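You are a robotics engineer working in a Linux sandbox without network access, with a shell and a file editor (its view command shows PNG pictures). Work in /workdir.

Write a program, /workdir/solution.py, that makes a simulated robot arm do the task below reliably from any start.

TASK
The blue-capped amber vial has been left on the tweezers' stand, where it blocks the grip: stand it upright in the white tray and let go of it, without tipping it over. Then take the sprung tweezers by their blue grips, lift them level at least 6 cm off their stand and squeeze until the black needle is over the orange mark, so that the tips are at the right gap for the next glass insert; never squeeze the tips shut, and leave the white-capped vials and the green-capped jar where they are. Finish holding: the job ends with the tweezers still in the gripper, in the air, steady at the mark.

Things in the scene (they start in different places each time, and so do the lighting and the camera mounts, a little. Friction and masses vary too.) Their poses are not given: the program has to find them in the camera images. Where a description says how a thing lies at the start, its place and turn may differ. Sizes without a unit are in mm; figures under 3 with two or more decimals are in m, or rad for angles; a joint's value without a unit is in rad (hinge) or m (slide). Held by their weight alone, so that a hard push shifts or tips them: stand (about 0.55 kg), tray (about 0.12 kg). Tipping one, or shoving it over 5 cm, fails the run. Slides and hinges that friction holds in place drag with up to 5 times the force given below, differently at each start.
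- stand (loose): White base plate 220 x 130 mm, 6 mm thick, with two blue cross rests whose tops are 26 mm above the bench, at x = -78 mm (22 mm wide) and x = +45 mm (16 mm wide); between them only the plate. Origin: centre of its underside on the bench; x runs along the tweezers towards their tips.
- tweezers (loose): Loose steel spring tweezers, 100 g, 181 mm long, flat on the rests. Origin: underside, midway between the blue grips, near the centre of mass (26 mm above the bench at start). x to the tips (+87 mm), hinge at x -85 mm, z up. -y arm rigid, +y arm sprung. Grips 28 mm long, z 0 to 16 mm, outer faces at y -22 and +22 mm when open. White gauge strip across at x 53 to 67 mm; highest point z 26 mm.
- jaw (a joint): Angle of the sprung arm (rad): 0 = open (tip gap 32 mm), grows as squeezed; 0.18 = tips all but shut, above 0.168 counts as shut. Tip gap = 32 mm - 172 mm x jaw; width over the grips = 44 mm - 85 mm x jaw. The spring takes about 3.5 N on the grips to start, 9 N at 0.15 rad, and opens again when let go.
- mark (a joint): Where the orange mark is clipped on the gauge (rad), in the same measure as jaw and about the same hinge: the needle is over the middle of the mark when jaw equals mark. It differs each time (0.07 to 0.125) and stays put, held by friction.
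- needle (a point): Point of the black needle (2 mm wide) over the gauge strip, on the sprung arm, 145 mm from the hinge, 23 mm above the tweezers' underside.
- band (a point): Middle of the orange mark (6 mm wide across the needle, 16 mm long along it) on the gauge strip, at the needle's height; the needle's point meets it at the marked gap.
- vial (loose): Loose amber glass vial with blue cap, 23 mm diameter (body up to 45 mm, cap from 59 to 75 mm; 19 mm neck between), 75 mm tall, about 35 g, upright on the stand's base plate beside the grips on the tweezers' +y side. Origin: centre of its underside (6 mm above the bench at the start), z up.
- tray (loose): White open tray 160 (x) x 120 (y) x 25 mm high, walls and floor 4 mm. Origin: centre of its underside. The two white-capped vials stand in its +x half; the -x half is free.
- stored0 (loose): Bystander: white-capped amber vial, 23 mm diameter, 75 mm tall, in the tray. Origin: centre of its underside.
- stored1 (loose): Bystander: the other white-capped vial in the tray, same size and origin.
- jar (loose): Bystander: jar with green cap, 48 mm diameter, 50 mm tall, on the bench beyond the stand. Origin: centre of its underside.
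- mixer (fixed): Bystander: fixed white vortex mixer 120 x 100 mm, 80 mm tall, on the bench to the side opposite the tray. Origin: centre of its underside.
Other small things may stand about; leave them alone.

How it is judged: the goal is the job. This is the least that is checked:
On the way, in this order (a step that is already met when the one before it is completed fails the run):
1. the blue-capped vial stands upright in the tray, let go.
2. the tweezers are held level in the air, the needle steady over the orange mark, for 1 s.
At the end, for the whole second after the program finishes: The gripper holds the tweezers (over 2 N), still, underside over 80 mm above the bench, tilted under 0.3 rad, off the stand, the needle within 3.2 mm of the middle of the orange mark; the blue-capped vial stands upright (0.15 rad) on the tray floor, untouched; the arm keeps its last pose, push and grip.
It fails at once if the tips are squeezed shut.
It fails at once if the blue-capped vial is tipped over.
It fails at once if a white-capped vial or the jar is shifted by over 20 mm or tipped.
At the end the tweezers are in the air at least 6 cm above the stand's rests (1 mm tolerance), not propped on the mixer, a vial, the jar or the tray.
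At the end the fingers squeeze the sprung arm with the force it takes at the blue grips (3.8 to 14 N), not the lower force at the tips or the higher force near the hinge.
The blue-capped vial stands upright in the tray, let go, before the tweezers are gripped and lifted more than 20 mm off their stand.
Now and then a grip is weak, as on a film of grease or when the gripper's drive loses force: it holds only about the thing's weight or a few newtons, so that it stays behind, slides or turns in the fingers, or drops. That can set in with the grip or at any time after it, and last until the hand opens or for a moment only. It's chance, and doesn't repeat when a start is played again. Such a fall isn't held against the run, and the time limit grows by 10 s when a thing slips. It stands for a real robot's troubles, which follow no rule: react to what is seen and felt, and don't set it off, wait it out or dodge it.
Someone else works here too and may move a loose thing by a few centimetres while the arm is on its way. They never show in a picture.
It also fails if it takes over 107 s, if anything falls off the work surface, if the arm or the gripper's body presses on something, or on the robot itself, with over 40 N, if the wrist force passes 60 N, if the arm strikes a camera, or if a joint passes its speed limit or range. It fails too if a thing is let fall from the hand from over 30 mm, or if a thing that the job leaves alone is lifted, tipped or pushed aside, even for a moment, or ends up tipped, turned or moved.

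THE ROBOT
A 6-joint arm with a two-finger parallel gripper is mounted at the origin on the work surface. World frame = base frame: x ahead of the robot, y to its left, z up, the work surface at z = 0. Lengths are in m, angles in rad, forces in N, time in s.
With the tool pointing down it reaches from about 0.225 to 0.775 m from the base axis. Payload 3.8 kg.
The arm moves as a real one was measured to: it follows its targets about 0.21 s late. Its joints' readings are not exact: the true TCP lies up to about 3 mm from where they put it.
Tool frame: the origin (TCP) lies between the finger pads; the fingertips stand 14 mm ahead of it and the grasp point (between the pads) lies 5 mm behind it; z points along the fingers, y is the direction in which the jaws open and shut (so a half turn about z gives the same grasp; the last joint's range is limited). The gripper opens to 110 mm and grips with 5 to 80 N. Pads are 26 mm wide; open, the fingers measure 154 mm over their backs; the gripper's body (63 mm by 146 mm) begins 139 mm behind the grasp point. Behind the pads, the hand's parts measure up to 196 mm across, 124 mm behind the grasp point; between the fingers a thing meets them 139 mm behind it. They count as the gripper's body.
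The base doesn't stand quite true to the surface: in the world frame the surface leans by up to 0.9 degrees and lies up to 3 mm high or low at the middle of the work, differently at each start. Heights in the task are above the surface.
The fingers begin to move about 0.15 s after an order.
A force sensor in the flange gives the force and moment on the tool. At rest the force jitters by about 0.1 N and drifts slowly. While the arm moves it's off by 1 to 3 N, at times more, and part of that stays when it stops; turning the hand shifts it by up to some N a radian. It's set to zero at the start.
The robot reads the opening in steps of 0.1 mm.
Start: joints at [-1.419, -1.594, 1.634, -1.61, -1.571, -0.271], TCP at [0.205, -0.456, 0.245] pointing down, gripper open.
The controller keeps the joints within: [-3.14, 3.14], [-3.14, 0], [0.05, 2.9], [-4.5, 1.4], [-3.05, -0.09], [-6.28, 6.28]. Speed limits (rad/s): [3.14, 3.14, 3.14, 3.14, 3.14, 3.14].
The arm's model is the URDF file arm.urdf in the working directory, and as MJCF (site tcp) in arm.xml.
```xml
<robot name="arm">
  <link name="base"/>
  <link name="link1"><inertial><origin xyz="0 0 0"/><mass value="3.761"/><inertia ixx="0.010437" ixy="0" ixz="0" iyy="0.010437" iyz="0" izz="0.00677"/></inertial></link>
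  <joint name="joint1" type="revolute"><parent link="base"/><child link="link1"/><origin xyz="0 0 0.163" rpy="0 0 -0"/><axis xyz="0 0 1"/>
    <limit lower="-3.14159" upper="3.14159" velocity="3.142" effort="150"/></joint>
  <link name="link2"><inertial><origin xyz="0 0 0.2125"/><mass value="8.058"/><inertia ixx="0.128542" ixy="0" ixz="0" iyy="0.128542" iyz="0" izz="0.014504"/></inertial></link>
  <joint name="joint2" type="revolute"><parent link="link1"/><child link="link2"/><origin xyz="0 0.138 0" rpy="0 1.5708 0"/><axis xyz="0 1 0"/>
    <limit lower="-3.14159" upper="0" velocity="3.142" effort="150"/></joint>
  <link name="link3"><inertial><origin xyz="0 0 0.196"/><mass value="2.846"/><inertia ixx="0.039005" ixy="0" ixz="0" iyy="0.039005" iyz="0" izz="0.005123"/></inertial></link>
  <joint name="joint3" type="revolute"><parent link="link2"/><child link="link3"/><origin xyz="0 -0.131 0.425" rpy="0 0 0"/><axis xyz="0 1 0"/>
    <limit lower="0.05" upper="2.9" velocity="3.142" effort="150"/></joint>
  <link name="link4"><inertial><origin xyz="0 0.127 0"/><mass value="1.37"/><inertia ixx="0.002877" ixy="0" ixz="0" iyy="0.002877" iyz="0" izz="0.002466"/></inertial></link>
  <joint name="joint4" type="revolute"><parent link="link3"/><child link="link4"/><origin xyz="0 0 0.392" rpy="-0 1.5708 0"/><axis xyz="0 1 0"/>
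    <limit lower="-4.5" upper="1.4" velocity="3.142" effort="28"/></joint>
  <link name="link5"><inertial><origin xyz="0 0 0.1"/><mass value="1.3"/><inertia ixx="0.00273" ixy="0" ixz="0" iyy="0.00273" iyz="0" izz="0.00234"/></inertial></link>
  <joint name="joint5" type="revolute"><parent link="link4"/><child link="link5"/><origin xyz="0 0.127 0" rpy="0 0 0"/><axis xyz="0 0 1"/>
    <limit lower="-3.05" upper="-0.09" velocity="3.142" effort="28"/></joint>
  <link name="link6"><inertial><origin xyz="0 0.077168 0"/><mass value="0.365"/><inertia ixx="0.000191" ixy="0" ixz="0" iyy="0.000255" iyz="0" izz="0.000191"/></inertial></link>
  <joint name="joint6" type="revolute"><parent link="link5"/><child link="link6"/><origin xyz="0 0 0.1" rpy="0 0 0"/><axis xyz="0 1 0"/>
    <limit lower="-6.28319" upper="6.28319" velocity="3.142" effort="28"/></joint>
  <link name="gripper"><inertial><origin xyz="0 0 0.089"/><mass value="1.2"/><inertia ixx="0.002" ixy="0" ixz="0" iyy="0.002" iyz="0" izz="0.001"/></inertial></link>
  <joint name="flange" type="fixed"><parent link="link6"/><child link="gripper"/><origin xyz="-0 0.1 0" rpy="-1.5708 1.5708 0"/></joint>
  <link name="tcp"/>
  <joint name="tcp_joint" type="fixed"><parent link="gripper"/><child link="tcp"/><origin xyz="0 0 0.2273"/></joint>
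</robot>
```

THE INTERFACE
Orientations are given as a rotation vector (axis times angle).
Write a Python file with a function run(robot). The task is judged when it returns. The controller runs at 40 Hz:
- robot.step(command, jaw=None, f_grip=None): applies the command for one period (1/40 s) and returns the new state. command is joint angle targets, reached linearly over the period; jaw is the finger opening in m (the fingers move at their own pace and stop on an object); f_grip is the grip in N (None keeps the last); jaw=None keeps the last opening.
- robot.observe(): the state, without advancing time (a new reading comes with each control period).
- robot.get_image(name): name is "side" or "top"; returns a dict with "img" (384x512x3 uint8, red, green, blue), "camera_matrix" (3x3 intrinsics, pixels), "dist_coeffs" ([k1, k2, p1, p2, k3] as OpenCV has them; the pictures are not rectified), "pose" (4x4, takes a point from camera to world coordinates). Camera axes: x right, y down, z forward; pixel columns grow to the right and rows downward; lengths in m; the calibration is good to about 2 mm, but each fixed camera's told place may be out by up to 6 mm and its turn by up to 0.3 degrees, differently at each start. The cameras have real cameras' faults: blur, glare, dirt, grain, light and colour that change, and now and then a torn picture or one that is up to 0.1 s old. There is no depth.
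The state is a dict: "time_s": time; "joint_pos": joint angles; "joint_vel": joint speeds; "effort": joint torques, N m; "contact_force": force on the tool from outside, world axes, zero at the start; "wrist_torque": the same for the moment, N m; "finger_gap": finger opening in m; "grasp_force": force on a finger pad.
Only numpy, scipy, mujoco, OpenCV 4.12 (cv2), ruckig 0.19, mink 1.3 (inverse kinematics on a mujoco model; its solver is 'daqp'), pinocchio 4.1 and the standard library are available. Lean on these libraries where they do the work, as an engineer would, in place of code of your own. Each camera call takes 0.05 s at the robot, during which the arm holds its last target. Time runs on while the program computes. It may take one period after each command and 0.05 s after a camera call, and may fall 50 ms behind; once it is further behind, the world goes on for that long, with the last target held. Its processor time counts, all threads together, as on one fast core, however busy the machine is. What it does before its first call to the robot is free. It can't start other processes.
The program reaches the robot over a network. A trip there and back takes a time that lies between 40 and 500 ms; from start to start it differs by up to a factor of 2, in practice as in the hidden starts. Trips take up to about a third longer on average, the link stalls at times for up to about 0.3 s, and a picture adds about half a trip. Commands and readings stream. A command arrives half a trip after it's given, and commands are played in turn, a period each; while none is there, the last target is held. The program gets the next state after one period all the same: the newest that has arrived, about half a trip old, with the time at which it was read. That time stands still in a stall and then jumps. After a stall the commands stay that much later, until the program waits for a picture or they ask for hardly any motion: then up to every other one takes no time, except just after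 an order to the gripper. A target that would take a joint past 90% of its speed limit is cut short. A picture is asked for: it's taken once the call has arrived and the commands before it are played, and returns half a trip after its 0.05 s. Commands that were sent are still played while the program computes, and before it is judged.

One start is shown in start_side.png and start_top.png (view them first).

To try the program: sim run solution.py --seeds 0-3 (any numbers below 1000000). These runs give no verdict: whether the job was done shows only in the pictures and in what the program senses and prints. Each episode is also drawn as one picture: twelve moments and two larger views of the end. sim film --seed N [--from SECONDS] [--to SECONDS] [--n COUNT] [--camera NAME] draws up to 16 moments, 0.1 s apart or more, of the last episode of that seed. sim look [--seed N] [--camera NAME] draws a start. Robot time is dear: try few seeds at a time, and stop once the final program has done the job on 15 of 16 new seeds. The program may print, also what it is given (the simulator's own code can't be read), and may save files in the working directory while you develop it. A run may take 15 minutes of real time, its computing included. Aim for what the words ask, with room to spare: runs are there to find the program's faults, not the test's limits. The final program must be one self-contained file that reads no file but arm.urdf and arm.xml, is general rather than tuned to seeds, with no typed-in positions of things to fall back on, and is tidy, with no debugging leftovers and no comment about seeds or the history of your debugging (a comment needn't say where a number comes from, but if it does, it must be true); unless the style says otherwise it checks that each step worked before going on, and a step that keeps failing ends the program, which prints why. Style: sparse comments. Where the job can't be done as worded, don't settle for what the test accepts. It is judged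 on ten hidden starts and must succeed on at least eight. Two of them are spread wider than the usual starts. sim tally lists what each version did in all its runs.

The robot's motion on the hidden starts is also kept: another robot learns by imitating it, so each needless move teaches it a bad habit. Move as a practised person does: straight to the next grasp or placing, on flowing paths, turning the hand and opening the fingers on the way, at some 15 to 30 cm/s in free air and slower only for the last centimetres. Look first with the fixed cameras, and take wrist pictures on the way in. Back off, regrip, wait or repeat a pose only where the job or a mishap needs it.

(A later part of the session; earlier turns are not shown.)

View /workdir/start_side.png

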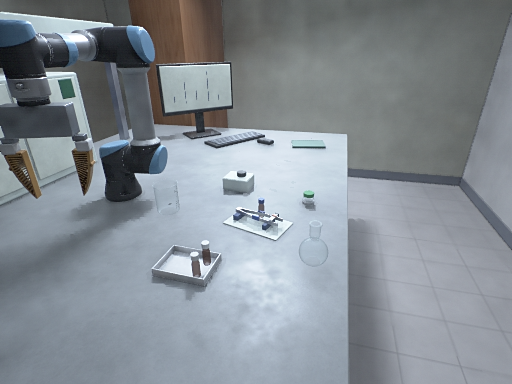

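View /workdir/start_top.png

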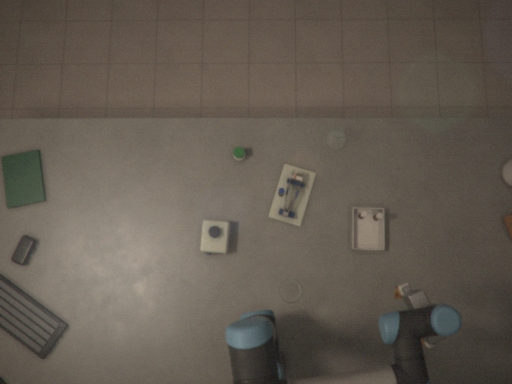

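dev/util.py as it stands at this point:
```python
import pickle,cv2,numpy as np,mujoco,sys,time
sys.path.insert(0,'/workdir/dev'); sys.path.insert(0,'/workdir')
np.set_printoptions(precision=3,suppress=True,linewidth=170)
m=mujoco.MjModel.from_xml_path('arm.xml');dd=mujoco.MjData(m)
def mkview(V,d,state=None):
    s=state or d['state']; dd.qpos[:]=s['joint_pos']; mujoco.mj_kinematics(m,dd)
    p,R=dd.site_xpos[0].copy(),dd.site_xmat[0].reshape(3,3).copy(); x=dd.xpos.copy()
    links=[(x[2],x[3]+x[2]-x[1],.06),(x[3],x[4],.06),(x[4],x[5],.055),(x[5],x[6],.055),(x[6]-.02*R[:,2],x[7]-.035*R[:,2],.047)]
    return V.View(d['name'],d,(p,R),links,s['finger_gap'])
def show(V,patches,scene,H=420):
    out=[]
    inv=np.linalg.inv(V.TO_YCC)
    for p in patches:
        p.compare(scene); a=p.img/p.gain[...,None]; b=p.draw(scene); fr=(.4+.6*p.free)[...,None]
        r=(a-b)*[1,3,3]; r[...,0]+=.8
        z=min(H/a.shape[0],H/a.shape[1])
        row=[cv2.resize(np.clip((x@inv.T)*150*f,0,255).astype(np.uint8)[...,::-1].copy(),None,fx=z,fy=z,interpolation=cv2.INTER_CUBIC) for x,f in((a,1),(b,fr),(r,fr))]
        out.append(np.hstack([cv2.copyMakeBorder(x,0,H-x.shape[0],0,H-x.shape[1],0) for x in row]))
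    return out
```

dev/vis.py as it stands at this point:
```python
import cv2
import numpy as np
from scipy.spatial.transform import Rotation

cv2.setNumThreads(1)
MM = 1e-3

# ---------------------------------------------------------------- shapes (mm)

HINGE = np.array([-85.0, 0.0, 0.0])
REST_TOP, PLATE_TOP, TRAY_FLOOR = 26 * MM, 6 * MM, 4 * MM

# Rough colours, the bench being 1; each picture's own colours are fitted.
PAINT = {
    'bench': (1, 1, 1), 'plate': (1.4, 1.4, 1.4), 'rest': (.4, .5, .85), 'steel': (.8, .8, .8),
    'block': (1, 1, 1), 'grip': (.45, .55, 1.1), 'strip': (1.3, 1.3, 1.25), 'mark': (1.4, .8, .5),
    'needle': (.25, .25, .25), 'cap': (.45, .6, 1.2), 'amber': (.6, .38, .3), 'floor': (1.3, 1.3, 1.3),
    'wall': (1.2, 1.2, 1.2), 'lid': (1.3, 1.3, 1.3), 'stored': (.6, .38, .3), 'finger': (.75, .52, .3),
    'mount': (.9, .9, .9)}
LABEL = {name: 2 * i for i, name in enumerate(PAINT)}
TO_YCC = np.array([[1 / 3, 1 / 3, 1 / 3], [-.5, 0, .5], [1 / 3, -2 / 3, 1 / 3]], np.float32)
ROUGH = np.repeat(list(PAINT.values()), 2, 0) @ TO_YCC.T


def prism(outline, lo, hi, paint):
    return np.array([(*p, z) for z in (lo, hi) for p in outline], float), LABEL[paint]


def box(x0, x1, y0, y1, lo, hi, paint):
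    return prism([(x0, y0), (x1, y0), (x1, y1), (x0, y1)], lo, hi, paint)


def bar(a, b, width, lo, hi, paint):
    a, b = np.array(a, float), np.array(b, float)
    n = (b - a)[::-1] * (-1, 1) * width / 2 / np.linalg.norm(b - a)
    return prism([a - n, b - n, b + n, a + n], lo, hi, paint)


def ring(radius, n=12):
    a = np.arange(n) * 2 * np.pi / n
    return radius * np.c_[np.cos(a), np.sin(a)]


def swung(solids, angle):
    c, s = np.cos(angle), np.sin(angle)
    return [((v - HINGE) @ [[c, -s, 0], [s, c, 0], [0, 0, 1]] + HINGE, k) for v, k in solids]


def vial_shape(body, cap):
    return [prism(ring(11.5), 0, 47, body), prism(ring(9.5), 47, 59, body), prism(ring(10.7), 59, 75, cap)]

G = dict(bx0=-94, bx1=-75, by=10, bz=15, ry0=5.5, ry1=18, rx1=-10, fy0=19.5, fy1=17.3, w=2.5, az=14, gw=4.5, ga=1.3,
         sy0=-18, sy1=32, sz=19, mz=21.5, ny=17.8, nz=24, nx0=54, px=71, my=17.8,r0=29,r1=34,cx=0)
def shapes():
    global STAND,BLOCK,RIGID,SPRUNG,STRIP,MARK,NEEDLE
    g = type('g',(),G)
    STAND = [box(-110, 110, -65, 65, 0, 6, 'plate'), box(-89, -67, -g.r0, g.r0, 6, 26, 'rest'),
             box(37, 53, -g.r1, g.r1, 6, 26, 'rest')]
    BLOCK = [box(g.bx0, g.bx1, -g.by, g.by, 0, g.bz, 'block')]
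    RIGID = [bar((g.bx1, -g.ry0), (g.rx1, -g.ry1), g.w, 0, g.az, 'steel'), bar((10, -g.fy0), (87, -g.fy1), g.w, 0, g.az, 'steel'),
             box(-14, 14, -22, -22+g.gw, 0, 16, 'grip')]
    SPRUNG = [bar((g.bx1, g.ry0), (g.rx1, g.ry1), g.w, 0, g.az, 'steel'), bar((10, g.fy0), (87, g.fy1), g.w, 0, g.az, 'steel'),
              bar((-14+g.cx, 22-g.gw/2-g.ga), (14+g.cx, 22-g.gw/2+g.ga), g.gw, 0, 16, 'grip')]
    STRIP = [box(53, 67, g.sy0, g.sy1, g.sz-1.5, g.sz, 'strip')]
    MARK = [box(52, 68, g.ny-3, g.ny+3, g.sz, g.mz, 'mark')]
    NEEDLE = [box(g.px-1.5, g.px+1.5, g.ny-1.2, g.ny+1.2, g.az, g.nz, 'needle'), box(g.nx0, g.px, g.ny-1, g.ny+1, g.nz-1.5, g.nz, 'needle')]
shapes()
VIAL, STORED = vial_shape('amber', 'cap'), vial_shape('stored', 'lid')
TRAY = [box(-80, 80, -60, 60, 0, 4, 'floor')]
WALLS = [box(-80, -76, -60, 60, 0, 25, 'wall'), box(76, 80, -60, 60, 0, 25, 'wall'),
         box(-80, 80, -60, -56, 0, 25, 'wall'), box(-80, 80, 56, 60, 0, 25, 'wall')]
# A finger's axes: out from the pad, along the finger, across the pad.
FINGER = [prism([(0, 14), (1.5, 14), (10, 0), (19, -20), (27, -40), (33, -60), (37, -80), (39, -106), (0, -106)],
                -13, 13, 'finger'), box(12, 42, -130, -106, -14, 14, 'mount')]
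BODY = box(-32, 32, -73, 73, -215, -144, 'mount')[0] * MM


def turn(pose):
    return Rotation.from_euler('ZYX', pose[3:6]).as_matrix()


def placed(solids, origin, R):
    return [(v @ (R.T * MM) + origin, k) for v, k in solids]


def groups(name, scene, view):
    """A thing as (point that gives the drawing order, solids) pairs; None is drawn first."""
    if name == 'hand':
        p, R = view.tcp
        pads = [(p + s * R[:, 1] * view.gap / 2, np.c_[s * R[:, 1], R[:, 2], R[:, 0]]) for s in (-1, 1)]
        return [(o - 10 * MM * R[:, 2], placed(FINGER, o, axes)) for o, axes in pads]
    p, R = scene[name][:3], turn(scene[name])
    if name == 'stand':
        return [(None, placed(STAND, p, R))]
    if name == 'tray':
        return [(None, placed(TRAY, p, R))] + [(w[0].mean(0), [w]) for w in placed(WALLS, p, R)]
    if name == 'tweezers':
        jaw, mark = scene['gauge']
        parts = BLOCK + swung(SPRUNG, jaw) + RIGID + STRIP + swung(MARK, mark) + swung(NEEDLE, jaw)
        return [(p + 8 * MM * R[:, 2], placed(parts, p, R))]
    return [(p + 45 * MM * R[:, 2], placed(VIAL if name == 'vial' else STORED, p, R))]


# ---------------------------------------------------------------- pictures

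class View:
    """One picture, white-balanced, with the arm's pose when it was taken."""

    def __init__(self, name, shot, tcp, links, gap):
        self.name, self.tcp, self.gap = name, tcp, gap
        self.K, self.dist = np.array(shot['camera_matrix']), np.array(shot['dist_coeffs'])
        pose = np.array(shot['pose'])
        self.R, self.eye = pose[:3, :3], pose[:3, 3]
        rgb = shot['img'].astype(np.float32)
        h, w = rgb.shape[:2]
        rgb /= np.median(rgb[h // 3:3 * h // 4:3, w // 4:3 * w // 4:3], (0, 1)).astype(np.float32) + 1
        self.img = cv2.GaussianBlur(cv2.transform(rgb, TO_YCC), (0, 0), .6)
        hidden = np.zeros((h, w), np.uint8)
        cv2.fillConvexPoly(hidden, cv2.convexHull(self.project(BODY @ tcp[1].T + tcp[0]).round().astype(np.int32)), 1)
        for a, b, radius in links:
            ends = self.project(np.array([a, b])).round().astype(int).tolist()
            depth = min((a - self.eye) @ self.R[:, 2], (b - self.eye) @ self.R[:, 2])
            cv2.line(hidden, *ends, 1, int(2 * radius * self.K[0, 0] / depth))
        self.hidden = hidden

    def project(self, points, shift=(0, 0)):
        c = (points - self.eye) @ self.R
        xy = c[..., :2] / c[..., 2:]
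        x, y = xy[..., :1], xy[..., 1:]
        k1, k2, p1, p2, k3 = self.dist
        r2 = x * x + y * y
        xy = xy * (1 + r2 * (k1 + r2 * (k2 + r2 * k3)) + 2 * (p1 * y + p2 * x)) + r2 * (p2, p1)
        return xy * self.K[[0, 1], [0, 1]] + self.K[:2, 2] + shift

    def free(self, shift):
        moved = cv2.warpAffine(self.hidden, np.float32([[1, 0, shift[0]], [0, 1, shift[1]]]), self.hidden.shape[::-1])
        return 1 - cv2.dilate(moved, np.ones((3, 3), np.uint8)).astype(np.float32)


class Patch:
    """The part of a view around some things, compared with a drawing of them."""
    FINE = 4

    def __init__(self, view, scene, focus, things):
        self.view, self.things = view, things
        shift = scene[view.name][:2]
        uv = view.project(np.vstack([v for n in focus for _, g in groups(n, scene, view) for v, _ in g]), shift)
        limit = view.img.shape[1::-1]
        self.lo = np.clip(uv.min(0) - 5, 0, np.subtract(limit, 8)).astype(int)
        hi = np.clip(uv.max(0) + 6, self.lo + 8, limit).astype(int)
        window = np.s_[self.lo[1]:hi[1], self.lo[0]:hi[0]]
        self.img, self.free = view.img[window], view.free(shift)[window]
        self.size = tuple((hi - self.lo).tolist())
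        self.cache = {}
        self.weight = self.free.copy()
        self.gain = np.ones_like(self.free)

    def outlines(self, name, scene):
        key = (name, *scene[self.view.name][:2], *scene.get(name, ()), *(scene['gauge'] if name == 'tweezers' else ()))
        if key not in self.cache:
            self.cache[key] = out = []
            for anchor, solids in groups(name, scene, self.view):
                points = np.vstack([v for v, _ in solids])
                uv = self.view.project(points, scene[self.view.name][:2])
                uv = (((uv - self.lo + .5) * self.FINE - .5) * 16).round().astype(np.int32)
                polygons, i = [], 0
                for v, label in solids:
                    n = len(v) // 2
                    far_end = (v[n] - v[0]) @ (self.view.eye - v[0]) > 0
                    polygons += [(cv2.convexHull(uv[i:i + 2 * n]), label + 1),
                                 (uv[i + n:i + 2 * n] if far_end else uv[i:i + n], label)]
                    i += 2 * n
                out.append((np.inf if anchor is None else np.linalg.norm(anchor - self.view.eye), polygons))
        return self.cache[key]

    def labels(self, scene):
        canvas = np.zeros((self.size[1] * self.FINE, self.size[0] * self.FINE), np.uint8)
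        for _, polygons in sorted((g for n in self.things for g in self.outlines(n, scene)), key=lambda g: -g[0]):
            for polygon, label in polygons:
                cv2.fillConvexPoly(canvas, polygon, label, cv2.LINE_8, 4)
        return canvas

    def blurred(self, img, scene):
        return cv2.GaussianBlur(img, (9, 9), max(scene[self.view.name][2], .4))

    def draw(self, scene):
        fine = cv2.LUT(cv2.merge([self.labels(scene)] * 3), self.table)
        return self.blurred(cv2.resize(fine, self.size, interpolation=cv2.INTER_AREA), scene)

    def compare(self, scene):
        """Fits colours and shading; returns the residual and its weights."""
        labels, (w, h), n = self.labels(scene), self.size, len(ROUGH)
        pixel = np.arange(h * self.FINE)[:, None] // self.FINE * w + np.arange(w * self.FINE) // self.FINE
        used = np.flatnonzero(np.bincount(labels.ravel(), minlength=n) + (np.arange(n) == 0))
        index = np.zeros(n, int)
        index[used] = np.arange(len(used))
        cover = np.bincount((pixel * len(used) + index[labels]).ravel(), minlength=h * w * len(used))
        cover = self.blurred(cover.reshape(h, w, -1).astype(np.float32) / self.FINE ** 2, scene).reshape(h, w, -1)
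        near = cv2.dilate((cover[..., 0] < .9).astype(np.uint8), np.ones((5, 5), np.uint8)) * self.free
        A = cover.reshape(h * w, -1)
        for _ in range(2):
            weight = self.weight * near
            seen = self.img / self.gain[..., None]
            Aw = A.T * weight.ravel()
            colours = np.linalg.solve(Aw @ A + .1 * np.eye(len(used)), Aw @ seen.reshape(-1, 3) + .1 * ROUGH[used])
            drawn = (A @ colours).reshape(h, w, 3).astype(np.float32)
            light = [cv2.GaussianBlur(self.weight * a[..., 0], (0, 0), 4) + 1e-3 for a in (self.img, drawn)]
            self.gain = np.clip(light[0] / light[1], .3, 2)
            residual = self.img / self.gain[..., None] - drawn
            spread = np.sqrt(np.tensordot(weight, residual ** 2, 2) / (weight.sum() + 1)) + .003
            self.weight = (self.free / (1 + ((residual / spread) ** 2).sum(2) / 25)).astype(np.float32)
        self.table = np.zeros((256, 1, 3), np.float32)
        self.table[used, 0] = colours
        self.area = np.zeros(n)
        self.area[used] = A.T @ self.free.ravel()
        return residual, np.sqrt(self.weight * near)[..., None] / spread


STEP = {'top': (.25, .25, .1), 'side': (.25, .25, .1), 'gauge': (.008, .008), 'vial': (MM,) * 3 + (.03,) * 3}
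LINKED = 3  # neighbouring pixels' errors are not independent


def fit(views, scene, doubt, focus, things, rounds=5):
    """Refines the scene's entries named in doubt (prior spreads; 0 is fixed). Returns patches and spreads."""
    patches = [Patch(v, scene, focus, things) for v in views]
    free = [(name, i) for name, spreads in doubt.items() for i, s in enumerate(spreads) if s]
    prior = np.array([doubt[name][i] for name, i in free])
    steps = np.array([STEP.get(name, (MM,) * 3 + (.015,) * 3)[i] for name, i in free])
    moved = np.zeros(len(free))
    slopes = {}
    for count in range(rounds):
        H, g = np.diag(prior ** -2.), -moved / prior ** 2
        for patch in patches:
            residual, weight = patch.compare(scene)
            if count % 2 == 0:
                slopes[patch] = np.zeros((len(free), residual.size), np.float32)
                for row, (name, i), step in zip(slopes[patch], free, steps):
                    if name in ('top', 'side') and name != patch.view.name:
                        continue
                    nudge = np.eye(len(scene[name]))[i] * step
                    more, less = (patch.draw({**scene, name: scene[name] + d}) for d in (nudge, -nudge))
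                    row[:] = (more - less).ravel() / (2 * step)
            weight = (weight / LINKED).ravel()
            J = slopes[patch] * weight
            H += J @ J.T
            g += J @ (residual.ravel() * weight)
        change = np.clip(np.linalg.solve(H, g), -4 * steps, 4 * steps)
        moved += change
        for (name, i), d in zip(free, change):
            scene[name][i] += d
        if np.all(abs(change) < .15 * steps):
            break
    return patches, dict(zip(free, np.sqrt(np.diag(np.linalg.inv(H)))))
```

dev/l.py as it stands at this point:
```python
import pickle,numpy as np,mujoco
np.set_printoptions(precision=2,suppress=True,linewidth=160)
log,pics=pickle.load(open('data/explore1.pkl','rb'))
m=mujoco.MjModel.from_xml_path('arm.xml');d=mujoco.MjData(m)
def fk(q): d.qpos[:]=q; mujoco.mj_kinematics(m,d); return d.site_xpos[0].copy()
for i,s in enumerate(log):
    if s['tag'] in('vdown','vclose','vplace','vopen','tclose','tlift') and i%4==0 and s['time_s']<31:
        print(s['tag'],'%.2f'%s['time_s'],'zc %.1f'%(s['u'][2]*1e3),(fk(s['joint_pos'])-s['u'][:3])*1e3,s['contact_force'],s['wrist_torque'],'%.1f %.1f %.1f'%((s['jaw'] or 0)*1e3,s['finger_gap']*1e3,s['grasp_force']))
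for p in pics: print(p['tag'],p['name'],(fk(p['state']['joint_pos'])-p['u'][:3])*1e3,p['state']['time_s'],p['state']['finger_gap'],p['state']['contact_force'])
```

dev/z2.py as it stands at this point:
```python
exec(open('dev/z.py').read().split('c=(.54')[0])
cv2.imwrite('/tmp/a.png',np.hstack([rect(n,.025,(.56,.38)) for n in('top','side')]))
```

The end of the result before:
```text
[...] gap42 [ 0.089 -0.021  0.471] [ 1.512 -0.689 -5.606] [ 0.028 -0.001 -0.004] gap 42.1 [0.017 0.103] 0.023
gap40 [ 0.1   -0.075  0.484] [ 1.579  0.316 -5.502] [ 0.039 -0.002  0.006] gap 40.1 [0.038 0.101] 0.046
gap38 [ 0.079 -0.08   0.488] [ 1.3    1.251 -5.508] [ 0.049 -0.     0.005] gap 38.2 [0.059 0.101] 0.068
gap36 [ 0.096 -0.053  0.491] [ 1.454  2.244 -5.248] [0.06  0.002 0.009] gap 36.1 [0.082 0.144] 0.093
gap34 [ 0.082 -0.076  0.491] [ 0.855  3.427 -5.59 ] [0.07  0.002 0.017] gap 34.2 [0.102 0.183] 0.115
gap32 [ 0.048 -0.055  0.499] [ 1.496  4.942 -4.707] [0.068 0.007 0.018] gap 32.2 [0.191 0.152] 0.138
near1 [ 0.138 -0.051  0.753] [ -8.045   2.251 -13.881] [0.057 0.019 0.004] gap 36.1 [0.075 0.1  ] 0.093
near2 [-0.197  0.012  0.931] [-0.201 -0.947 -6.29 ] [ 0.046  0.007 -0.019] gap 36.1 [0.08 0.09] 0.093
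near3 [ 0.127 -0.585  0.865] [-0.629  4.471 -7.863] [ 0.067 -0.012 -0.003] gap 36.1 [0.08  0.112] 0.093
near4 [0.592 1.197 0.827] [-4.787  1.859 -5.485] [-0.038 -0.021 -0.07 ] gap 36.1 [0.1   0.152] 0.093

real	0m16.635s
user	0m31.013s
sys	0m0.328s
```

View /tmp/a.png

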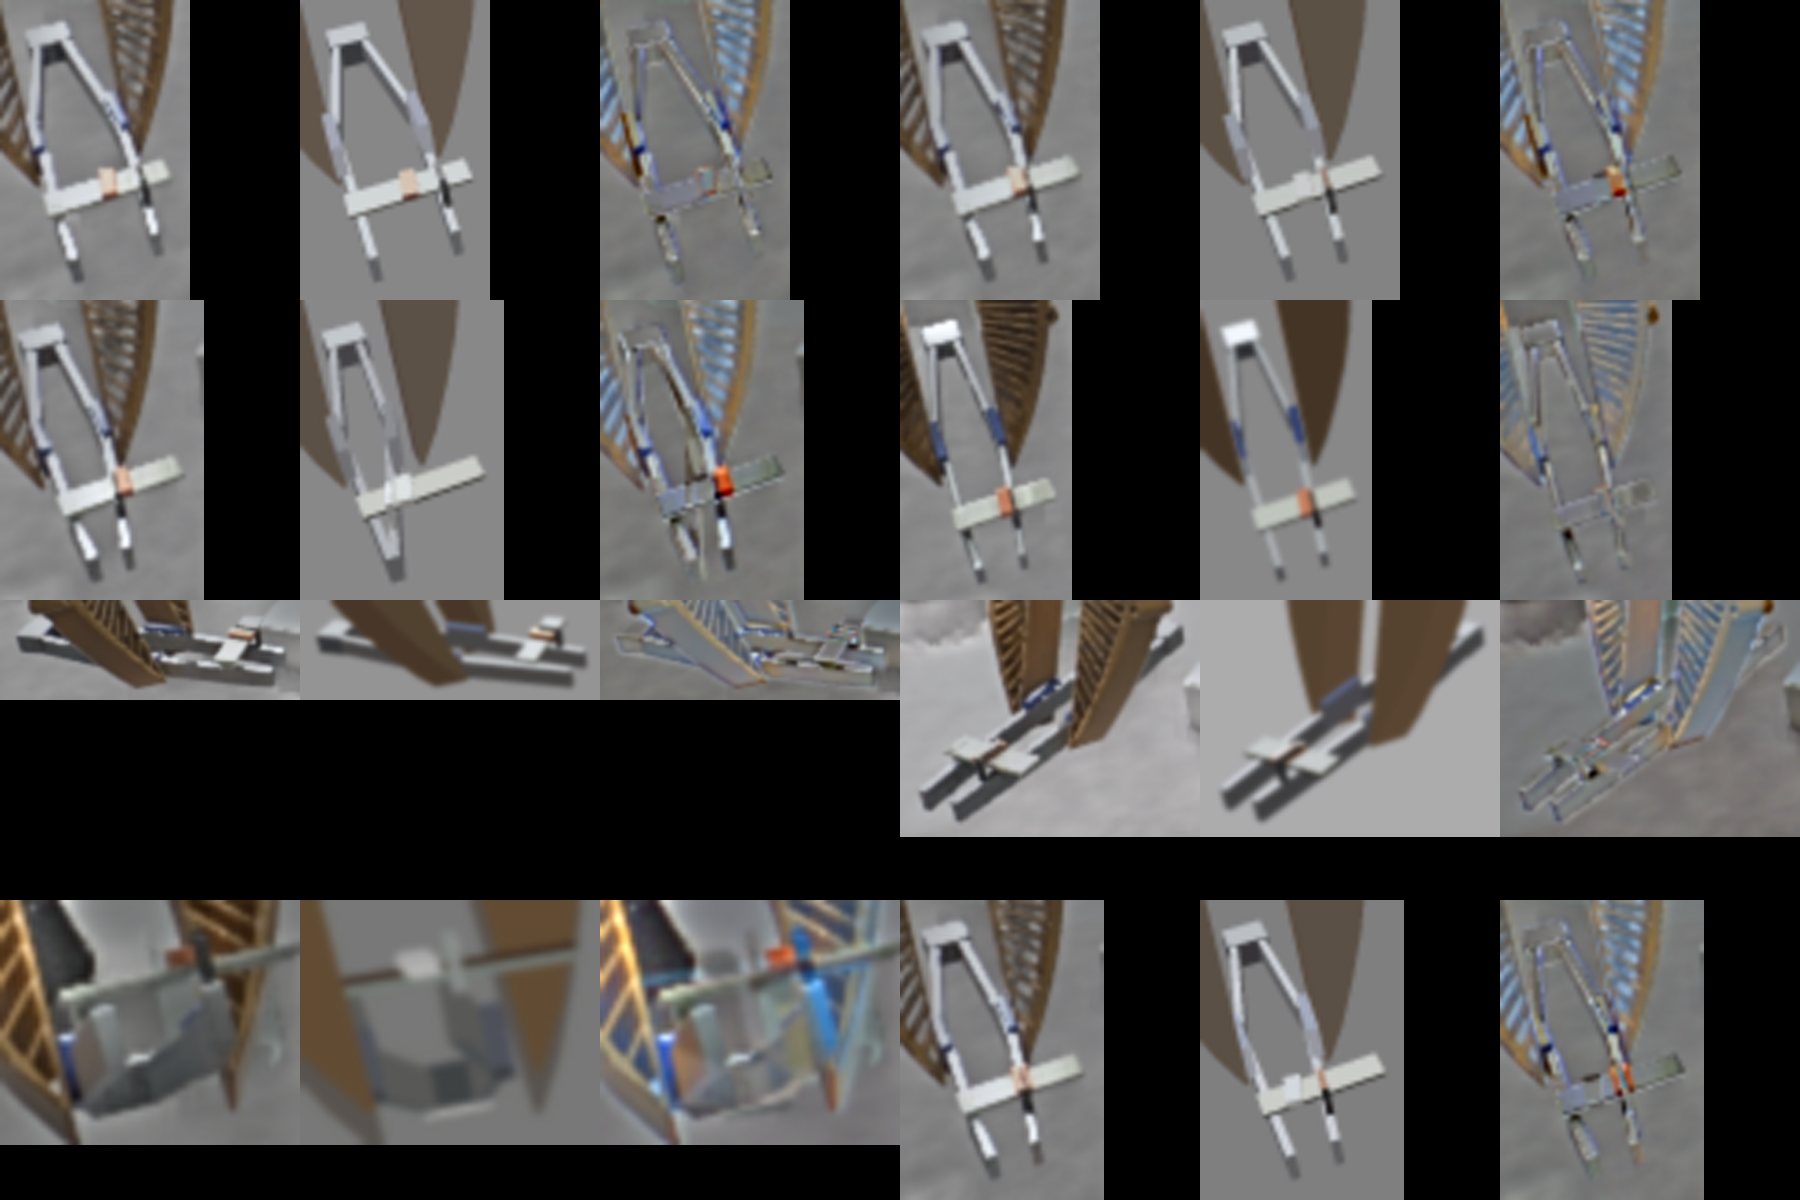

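```bash
cd /workdir; python - <<'E'
s=open('dev/vis.py').read()
s=s.replace("""G = dict(bx0=-94, bx1=-75, by=10, bz=15, ry0=5.5, ry1=18, rx1=-10, fy0=19.5, fy1=17.3, w=2.5, az=14, gw=4.5, ga=1.3,
         sy0=-18, sy1=32, sz=19, mz=21.5, ny=17.8, nz=24, nx0=54, px=71, my=17.8,r0=29,r1=34,cx=0)""",
"""G = dict(bx0=-94, bx1=-77, by=9.5, bz=13.5, ry0=7, ry1=17.4, rx1=-10, fy0=18.3, fy1=17.5, w=3, az=12.3, gw=4.8, ga=.6,
         sy0=-20, sy1=29, sz=19, mz=22, ny=18.2, nz=24.5, nx0=57, px=70, my=17.8,r0=29,r1=34,cx=0)""")
s=s.replace("""ROUGH = np.repeat(list(PAINT.values()), 2, 0) @ TO_YCC.T
""","""ROUGH = np.repeat(list(PAINT.values()), 2, 0) @ TO_YCC.T
TRUST = np.full(ROUGH.shape, .1)
for _grey in ('steel', 'needle'):
    TRUST[LABEL[_grey]:LABEL[_grey] + 2, 1:] = 10
""")
s=s.replace("""            colours = np.linalg.solve(Aw @ A + .1 * np.eye(len(used)), Aw @ seen.reshape(-1, 3) + .1 * ROUGH[used])
""","""            normal, sums = Aw @ A, Aw @ seen.reshape(-1, 3) + (TRUST * ROUGH)[used]
            colours = np.array([np.linalg.solve(normal + np.diag(TRUST[used, c]), sums[:, c]) for c in range(3)]).T
""")
s=s.replace("""        self.hidden = hidden
""","""        self.hidden = hidden
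        light = cv2.blur(self.img[..., 0], (21, 21)) + .05
        tint = self.img[..., 1] / light
        self.cues = {'bright': np.clip(self.img[..., 0] / light - 1, -.3, .3),
                     'blue': np.clip(tint, -.02, .15), 'amber': np.clip(-tint, -.02, .15)}
""")
s+='''

# ---------------------------------------------------------------- coarse search

def line(a, b, n):
    return np.linspace(a, b, n)


def frame(x, y):
    return np.vstack([line((-.8 * x, s * y), (.8 * x, s * y), 5) for s in (-1, 1)]
                     + [line((s * x, -.7 * y), (s * x, .7 * y), 3) for s in (-1, 1)])


def mirrored(points):
    return np.vstack([points, points * np.array([1, -1])])


BOTH, TOP, SIDE = ('top', 'side'), ('top',), ('side',)
_ARMS = np.vstack([line((-60, 10), (-25, 15), 3), line((22, 18), (30, 18), 2), [(79, 17.5)]])
# Probes: cameras, cue, height (mm), weight, points where the cue is strong, points where it is not.
PROBES = {
    'stand': [(BOTH, 'blue', 22, 2, mirrored([(-78, 22), (-78, 15), (45, 27), (45, 9)]), mirrored([(-45, 30), (85, 30)])),
              (TOP, 'bright', 6, 1, frame(102, 57), frame(118, 73))],
    'tray': [(TOP, 'bright', 25, 1, frame(78, 58), frame(90, 70)),
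             (TOP, 'bright', 4, .5, frame(40, 30) - (20, 0), frame(90, 70)),
             (BOTH, 'amber', 22, 3, mirrored(np.array([(x, y) for x in (40, 50) for y in (22, 32)])), mirrored([(-10, 25), (100, 25)]))],
    'stored': [(BOTH, 'amber', 18, 1, ring(5, 4), ring(22, 6)), (SIDE, 'amber', 42, 1, ring(5, 4), ring(22, 6))],
    'vial': [(BOTH, 'blue', 69, 2, ring(5, 4), ring(20, 8)), (SIDE, 'amber', 42, 1, ring(4, 4), ring(22, 6))],
    'tweezers': [(BOTH, 'blue', 13, 1.5, mirrored(line((-9, 20), (9, 20), 3)), mirrored([(-28, 20), (26, 20), (0, 32)])),
                 (BOTH, 'amber', 22, 1, line((57, 4), (63, 4), 2), [(60, -12), (60, 20), (78, 4)]),
                 (TOP, 'bright', 10, 1, mirrored(np.vstack([_ARMS + (0, 7), _ARMS - (0, 7)])), mirrored(_ARMS))]}


def search(views, scene, kind, centre, reach, yaws, cell, ignore=()):
    """Best (pose, score) of a kind of thing standing at centre's height, within reach of centre."""
    pad = int(max(np.hypot(*np.vstack(p[4:]).T).max() for p in PROBES[kind]) * MM / cell) + 2
    nx, ny = (np.multiply(reach, (1, 1)) / cell).astype(int)
    grid = np.stack(np.meshgrid(*(np.arange(-n - pad, n + pad + 1) * cell for n in (nx, ny)), 0, indexing='ij'), -1)
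    grid = grid[:, :, 0] + centre[:3]
    usable = {}
    for view in views:
        shift = scene[view.name][:2]
        usable[view.name] = view.free(shift)
        for v, label in (s for n in ignore for _, g in groups(n, scene, view) for s in g):
            if abs(ROUGH[label, 1]) > .1:
                cv2.fillConvexPoly(usable[view.name], cv2.convexHull(view.project(v, shift).round().astype(np.int32)), 0)
    layers = []
    for cameras, cue, height, weight, strong, weak in PROBES[kind]:
        layer = np.zeros(grid.shape[:2], np.float32)
        for view in (v for v in views if v.name in cameras):
            uv = view.project(grid + (0, 0, height * MM), scene[view.name][:2]).astype(np.float32)
            layer += cv2.remap(view.cues[cue] * usable[view.name], uv, None, cv2.INTER_LINEAR)
        layers += [(layer * (weight / len(strong)), strong), (layer * (-weight / len(weak)), weak)]
    best, pose = -np.inf, None
    for yaw in yaws:
        R = np.array([[np.cos(yaw), np.sin(yaw)], [-np.sin(yaw), np.cos(yaw)]]) * MM / cell
        score = np.zeros((2 * nx + 1, 2 * ny + 1), np.float32)
        for layer, points in layers:
            for i, j in (np.round(points @ R).astype(int) + pad).tolist():
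                score += layer[i:i + 2 * nx + 1, j:j + 2 * ny + 1]
        i, j = np.unravel_index(score.argmax(), score.shape)
        if score[i, j] > best:
            best, pose = score[i, j], np.r_[grid[i + pad, j + pad], yaw, 0, 0]
    return pose, best
'''
open('dev/vis.py','w').write(s)
E
cat > dev/t1.py <<'E'
from util import *
import vis as V, glob
log,pics=pickle.load(open('data/explore1.pkl','rb')); d0=pics[0]
ims=[]
for f in sorted(glob.glob('lk/top*')):
    d=dict(d0,img=cv2.imread(f)[...,::-1].copy()); t=time.time(); v=mkview(V,d); sc={'top':np.array([0,0,1.2])}
    A=np.arange(-np.pi,np.pi,.1)
    st,s1=V.search([v],sc,'stand',np.array([.55,0,0]),(.3,.5),A,.006); sc['stand']=st
    tr,s2=V.search([v],sc,'tray',np.array([.55,0,0]),(.3,.6),A,.006); sc['tray']=tr
    t1=time.time()
    ps,_=V.fit([v],sc,{'stand':(.01,.01,0,.1,0,0),'top':(0,0,.3)},['stand'],['stand'],3)
    vi,s3=V.search([v],sc,'vial',st+[0,0,.006,0,0,0],.12,[0],.002,['stand']); sc['vial']=vi
    tw,s4=V.search([v],sc,'tweezers',st+[0,0,.026,0,0,0],.05,st[3]+np.arange(-.5,.5,.04),.002,['stand','vial']); sc['tweezers']=tw; sc['gauge']=np.array([0,.0975])
    t2=time.time(); tw0=tw.copy()
    ps,sd=V.fit([v],sc,{'stand':(.01,.01,0,.1,0,0),'tweezers':(.005,.005,0,.1,0,0),'vial':(.005,.005,0,0,0,0),'gauge':(0,.02),'top':(0,0,.3)},['stand','vial'],['stand','tweezers','vial'],6)
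    R=V.turn(st)
    print(f[7:-4],'%.2f %.2f %.2f %.2f'%(s1,s2,s3,s4),st[[0,1,3]],tr[[0,1,3]],'tw0',(tw0[:3]-st[:3])@R[:,:2]*1e3,'tw',(tw[:3]-st[:3])@R[:,:2]*1e3,'%.3f'%(tw[3]-st[3]),'vi',((vi[:3]-st[:3])@R[:,:2]*1e3).round(),'mark %.3f %.3f blur %.2f'%(sc['gauge'][1],sd['gauge',1],sc['top'][2]),'t %.2f %.2f %.2f'%(t1-t,t2-t1,time.time()-t2))
    ims+=show(V,ps,sc,200)
cv2.imwrite('/tmp/a.png',np.vstack([np.hstack(ims[i:i+3]) for i in range(0,18,3)]))
E
export OMP_NUM_THREADS=1 OPENBLAS_NUM_THREADS=1; python dev/t1.py
```

View /tmp/a.png

```text
24 0.65 0.53 0.32 0.18 [ 0.591 -0.016 -0.264] [ 0.442 -0.396 -0.042] tw0 [2.07  2.608] tw [2.098 0.67 ] -0.049 vi [ 7. 44.] mark 0.114 0.005 blur 1.18 t 0.20 0.08 0.14
25 0.47 0.41 0.28 0.22 [ 0.541 -0.139  0.031] [0.562 0.282 0.058] tw0 [-7.812  8.385] tw [-9.442  2.134] -0.057 vi [-10.  42.] mark 0.104 0.006 blur 1.48 t 0.19 0.07 0.13
26 0.59 0.41 0.30 0.28 [ 0.607 -0.069 -0.072] [ 0.646  0.342 -0.142] tw0 [3.967 0.282] tw [4.839 0.302] -0.044 vi [ 1. 41.] mark 0.100 0.003 blur 1.26 t 0.18 0.07 0.09
27 0.59 0.49 0.31 0.20 [ 0.557 -0.069 -0.264] [ 0.598 -0.348 -0.042] tw0 [5.109 3.585] tw [8.036 1.632] -0.024 vi [-5. 44.] mark 0.064 0.004 blur 1.34 t 0.18 0.07 0.15
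28 0.53 0.42 0.32 0.20 [ 0.555  0.143 -0.179] [ 0.406 -0.18  -0.042] tw0 [-1.437 -1.958] tw [-7.772 -0.809] 0.046 vi [-28.  42.] mark 0.084 0.004 blur 1.35 t 0.18 0.07 0.14
29 0.26 0.37 0.21 0.15 [ 0.608  0.083 -0.05 ] [ 0.604  0.378 -0.042] tw0 [-4.922 -6.482] tw [-6.657 -4.671] 0.079 vi [-11.  44.] mark 0.082 0.008 blur 1.14 t 0.18 0.07 0.13
30 0.58 0.44 0.31 0.23 [0.581 0.103 0.37 ] [ 0.514 -0.294  0.058] tw0 [9.181 1.198] tw [5.821 3.745] -0.042 vi [-17.  39.] mark 0.081 0.004 blur 1.25 t 0.13 0.05 0.10
31 0.62 0.43 0.30 0.25 [0.591 0.006 0.064] [ 0.484  0.294 -0.142] tw0 [ 4.8   -2.043] tw [ 4.613 -2.512] -0.021 vi [13. 40.] mark 0.084 0.004 blur 1.24 t 0.11 0.03 0.09
32 0.48 0.31 0.29 0.18 [0.604 0.074 0.202] [ 0.628  0.078 -2.942] tw0 [5.846 3.389] tw [4.211 4.222] 0.017 vi [-12.  45.] mark 0.110 0.005 blur 1.31 t 0.12 0.04 0.08
33 0.68 0.46 0.29 0.28 [ 0.635  0.071 -0.174] [ 0.586  0.366 -0.042] tw0 [ 4.96  -1.134] tw [ 3.326 -1.206] 0.000 vi [-7. 44.] mark 0.079 0.003 blur 1.27 t 0.11 0.04 0.09
34 0.52 0.48 0.27 0.22 [0.512 0.151 0.171] [0.52  0.42  0.058] tw0 [ 4.623 -0.545] tw [0.942 2.165] 0.047 vi [-20.  41.] mark 0.096 0.005 blur 1.19 t 0.12 0.05 0.09
35 0.59 0.53 0.30 0.29 [ 0.508 -0.092 -0.079] [ 0.586  0.318 -0.142] tw0 [-2.043 -4.453] tw [-6.265 -4.325] 0.036 vi [ 8. 45.] mark 0.082 0.003 blur 1.32 t 0.12 0.04 0.08
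36 0.58 0.46 0.31 0.23 [ 0.618 -0.019 -0.269] [ 0.436 -0.342 -0.142] tw0 [ 4.33  -0.784] tw [ 5.334 -0.527] 0.048 vi [-5. 40.] mark 0.103 0.004 blur 1.30 t 0.12 0.05 0.06
37 0.44 0.48 0.33 0.25 [ 0.603  0.019 -0.169] [ 0.592 -0.324 -0.042] tw0 [0.04  2.025] tw [-1.894  0.719] -0.033 vi [-6. 42.] mark 0.075 0.005 blur 1.09 t 0.11 0.04 0.09
38 0.67 0.50 0.29 0.23 [ 0.627 -0.039  0.462] [ 0.592  0.258 -0.042] tw0 [11.181 -5.668] tw [ 6.871 -4.083] -0.000 vi [-1. 42.] mark 0.084 0.004 blur 1.21 t 0.12 0.05 0.11
39 0.52 0.43 0.30 0.18 [ 0.529  0.086 -0.299] [ 0.622  0.342 -0.042] tw0 [3.819 0.759] tw [2.99  3.153] -0.025 vi [11. 43.] mark 0.113 0.007 blur 1.27 t 0.12 0.05 0.06
40 0.54 0.41 0.30 0.28 [ 0.491  0.064 -0.635] [ 0.532 -0.294 -0.042] tw0 [3.924 2.771] tw [3.431 3.635] -0.016 vi [ 2. 45.] mark 0.081 0.004 blur 1.29 t 0.12 0.05 0.11
41 0.41 0.32 0.31 0.20 [0.633 0.133 0.31 ] [ 0.658  0.138 -2.842] tw0 [ 8.41  -2.334] tw [ 7.595 -0.516] 0.012 vi [-2. 43.] mark 0.127 0.005 blur 1.36 t 0.12 0.05 0.10
42 0.46 0.37 0.31 0.24 [ 0.559 -0.044  0.168] [ 0.544  0.282 -0.142] tw0 [-0.744  2.47 ] tw [-7.105  1.922] 0.032 vi [-8. 40.] mark 0.082 0.005 blur 1.40 t 0.14 0.05 0.09
43 0.73 0.42 0.30 0.27 [ 0.547 -0.079  0.157] [ 0.508  0.216 -0.142] tw0 [ 2.076 -2.549] tw [ 3.211 -3.461] -0.027 vi [-2. 43.] mark 0.082 0.003 blur 1.28 t 0.12 0.05 0.09
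44 0.49 0.37 0.31 0.18 [ 0.537 -0.01   0.186] [ 0.496 -0.222 -0.042] tw0 [-4.238  0.568] tw [-6.448  1.917] -0.027 vi [ 4. 43.] mark 0.079 0.005 blur 1.37 t 0.11 0.05 0.09
45 0.62 0.44 0.32 0.24 [ 0.589 -0.069 -0.216] [ 0.634  0.252 -0.042] tw0 [-0.128  2.134] tw [1.686 1.125] 0.001 vi [-24.  41.] mark 0.091 0.004 blur 1.30 t 0.11 0.05 0.09
46 0.51 0.40 0.31 0.25 [ 0.527 -0.112 -0.013] [ 0.514 -0.366  0.058] tw0 [ 8.578 -3.928] tw [ 6.729 -3.386] 0.028 vi [-1. 43.] mark 0.120 0.004 blur 1.34 t 0.12 0.05 0.08
47 0.56 0.44 0.32 0.22 [ 0.551  0.066 -0.031] [ 0.568 -0.354  0.058] tw0 [ 7.947 -1.911] tw [ 8.475 -1.395] 0.037 vi [ 0. 43.] mark 0.110 0.004 blur 1.30 t 0.13 0.05 0.05
48 0.54 0.45 0.27 0.20 [ 0.514 -0.087  0.031] [ 0.58   0.246 -0.042] tw0 [2.65  7.997] tw [3.676 3.202] 0.007 vi [-33.  35.] mark 0.084 0.006 blur 1.20 t 0.11 0.04 0.08
49 0.59 0.54 0.33 0.23 [0.532 0.038 0.113] [ 0.544 -0.354  0.058] tw0 [ 2.075 -4.36 ] tw [ 3.985 -3.757] 0.057 vi [ 1. 42.] mark 0.074 0.004 blur 1.31 t 0.11 0.04 0.06
50 0.60 0.46 0.29 0.25 [ 0.583 -0.004  0.318] [ 0.61   0.006 -2.842] tw0 [-1.312  2.805] tw [-2.896  1.484] 0.002 vi [-2. 42.] mark 0.105 0.004 blur 1.18 t 0.12 0.05 0.09
51 0.55 0.46 0.29 0.30 [ 0.524 -0.066 -0.738] [ 0.478 -0.39   0.058] tw0 [ 1.16  -2.236] tw [ 5.042 -2.87 ] 0.022 vi [-2. 43.] mark 0.091 0.004 blur 1.34 t 0.11 0.05 0.11
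52 0.41 0.38 0.31 0.19 [ 0.511 -0.049 -0.938] [ 0.466  0.312 -0.142] tw0 [4.106 5.464] tw [2.343 4.461] -0.051 vi [-5. 44.] mark 0.096 0.005 blur 1.35 t 0.12 0.05 0.11
53 0.50 0.46 0.32 0.21 [0.546 0.044 0.555] [ 0.604 -0.264  0.058] tw0 [-2.619  1.119] tw [-5.343  0.85 ] 0.023 vi [12. 44.] mark 0.117 0.005 blur 1.15 t 0.13 0.05 0.11
54 0.54 0.36 0.28 0.27 [0.539 0.132 0.068] [ 0.484  0.384 -0.042] tw0 [-4.716 -1.593] tw [-7.102 -1.233] -0.032 vi [ 9. 44.] mark 0.075 0.004 blur 1.21 t 0.12 0.05 0.08
55 0.53 0.35 0.31 0.31 [ 0.642  0.069 -0.621] [ 0.61  -0.198  0.058] tw0 [0.162 0.101] tw [-0.064  1.904] 0.040 vi [-10.  43.] mark 0.107 0.003 blur 1.28 t 0.12 0.05 0.10
56 0.38 0.34 0.18 0.14 [ 0.52  -0.03   0.331] [ 0.55  -0.342 -1.642] tw0 [6.701 0.021] tw [ 2.891 -2.547] -0.020 vi [ 1. 42.] mark 0.109 0.006 blur 1.05 t 0.11 0.05 0.12
57 0.50 0.40 0.27 0.23 [ 0.51  -0.093 -0.178] [ 0.388 -0.264  0.058] tw0 [ 0.047 -2.059] tw [-1.675 -3.195] 0.030 vi [-5. 42.] mark 0.094 0.005 blur 1.11 t 0.19 0.07 0.12
58 0.35 0.27 0.27 0.21 [ 0.596  0.021 -0.095] [ 0.478 -0.216 -1.642] tw0 [ 5.566 -1.298] tw [ 6.348 -2.575] -0.034 vi [ 1. 46.] mark 0.091 0.005 blur 1.29 t 0.11 0.04 0.08
59 0.48 0.49 0.30 0.23 [ 0.644  0.091 -0.195] [ 0.43  -0.318 -0.142] tw0 [-2.773 -2.855] tw [-4.056 -3.478] 0.052 vi [-8. 44.] mark 0.084 0.005 blur 1.34 t 0.18 0.07 0.12
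60 0.55 0.39 0.27 0.27 [ 0.533 -0.137  0.24 ] [ 0.556 -0.132 -2.942] tw0 [5.305 3.036] tw [5.272 0.712] 0.065 vi [-4. 42.] mark 0.088 0.004 blur 1.28 t 0.13 0.05 0.09
61 0.53 0.43 0.32 0.21 [0.525 0.142 0.168] [ 0.55   0.144 -2.942] tw0 [-0.722  4.34 ] tw [0.711 4.335] 0.055 vi [-6. 43.] mark 0.079 0.004 blur 1.28 t 0.11 0.04 0.08
62 0.52 0.36 0.29 0.25 [ 0.571 -0.055 -0.665] [ 0.526 -0.318 -0.042] tw0 [4.089 2.647] tw [3.791 3.555] 0.049 vi [ 4. 39.] mark 0.092 0.005 blur 1.33 t 0.12 0.05 0.10
63 0.54 0.52 0.31 0.27 [0.647 0.083 0.188] [ 0.532 -0.3   -0.042] tw0 [-3.229 -3.889] tw [-4.745 -4.351] -0.021 vi [-1. 44.] mark 0.090 0.005 blur 1.35 t 0.11 0.04 0.08
x11 0.53 0.42 0.32 0.29 [ 0.599 -0.005 -0.691] [ 0.58   0.366 -0.042] tw0 [ 3.233 -3.192] tw [ 2.979 -0.037] -0.038 vi [10. 44.] mark 0.099 0.003 blur 1.31 t 0.11 0.05 0.10
x13 0.51 0.43 0.32 0.20 [ 0.516 -0.037 -0.221] [ 0.532 -0.342  0.058] tw0 [-2.93  -0.692] tw [-6.639 -1.252] -0.042 vi [-11.  44.] mark 0.093 0.004 blur 1.13 t 0.11 0.05 0.06
x15 0.58 0.42 0.33 0.29 [ 0.486  0.099 -0.321] [ 0.508  0.09  -0.342] tw0 [6.551 0.214] tw [7.805 1.391] -0.010 vi [-27.  40.] mark 0.116 0.005 blur 1.37 t 0.12 0.05 0.09
x17 0.55 0.37 0.32 0.30 [ 0.492  0.131 -0.127] [ 0.616  0.324 -0.042] tw0 [-0.878  3.752] tw [-2.474  2.999] 0.043 vi [ 8. 43.] mark 0.076 0.004 blur 1.32 t 0.12 0.04 0.09
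x19 0.54 0.51 0.34 0.19 [0.582 0.163 0.028] [ 0.64   0.366 -0.042] tw0 [ 6.112 -0.079] tw [ 6.676 -0.895] -0.011 vi [-9. 41.] mark 0.090 0.003 blur 1.29 t 0.12 0.04 0.08
x2 0.63 0.46 0.30 0.20 [ 0.544  0.088 -0.33 ] [0.568 0.078 2.858] tw0 [1.48  2.712] tw [2.07  2.152] -0.052 vi [-5. 43.] mark 0.113 0.005 blur 1.18 t 0.11 0.05 0.10
x21 0.52 0.41 0.24 0.18 [0.585 0.06  0.06 ] [ 0.622 -0.21   0.058] tw0 [4.976 3.826] tw [4.277 3.653] 0.041 vi [-10.  43.] mark 0.110 0.006 blur 1.05 t 0.13 0.04 0.09
x23 0.60 0.38 0.32 0.27 [ 0.524 -0.031 -0.347] [ 0.544 -0.036 -0.342] tw0 [-1.559 -2.566] tw [ 0.324 -3.707] 0.041 vi [-3. 43.] mark 0.093 0.004 blur 1.32 t 0.11 0.04 0.09
x3 0.42 0.39 0.21 0.17 [ 0.64   0.102 -0.453] [ 0.49  -0.246 -0.042] tw0 [5.905 3.054] tw [6.418 3.363] 0.047 vi [-24. -34.] mark 0.108 0.006 blur 1.33 t 0.11 0.05 0.10
x5 0.53 0.42 0.27 0.29 [0.537 0.048 0.079] [ 0.55   0.402 -0.042] tw0 [-2.082 -1.829] tw [-2.986 -1.342] -0.009 vi [ 2. 41.] mark 0.102 0.003 blur 1.10 t 0.12 0.05 0.09
x9 0.37 0.38 0.31 0.13 [ 0.582  0.018 -0.087] [0.646 0.324 0.058] tw0 [-3.123 -0.318] tw [-7.819 -0.834] -0.047 vi [ 6. 42.] mark 0.106 0.007 blur 1.24 t 0.12 0.04 0.08
```

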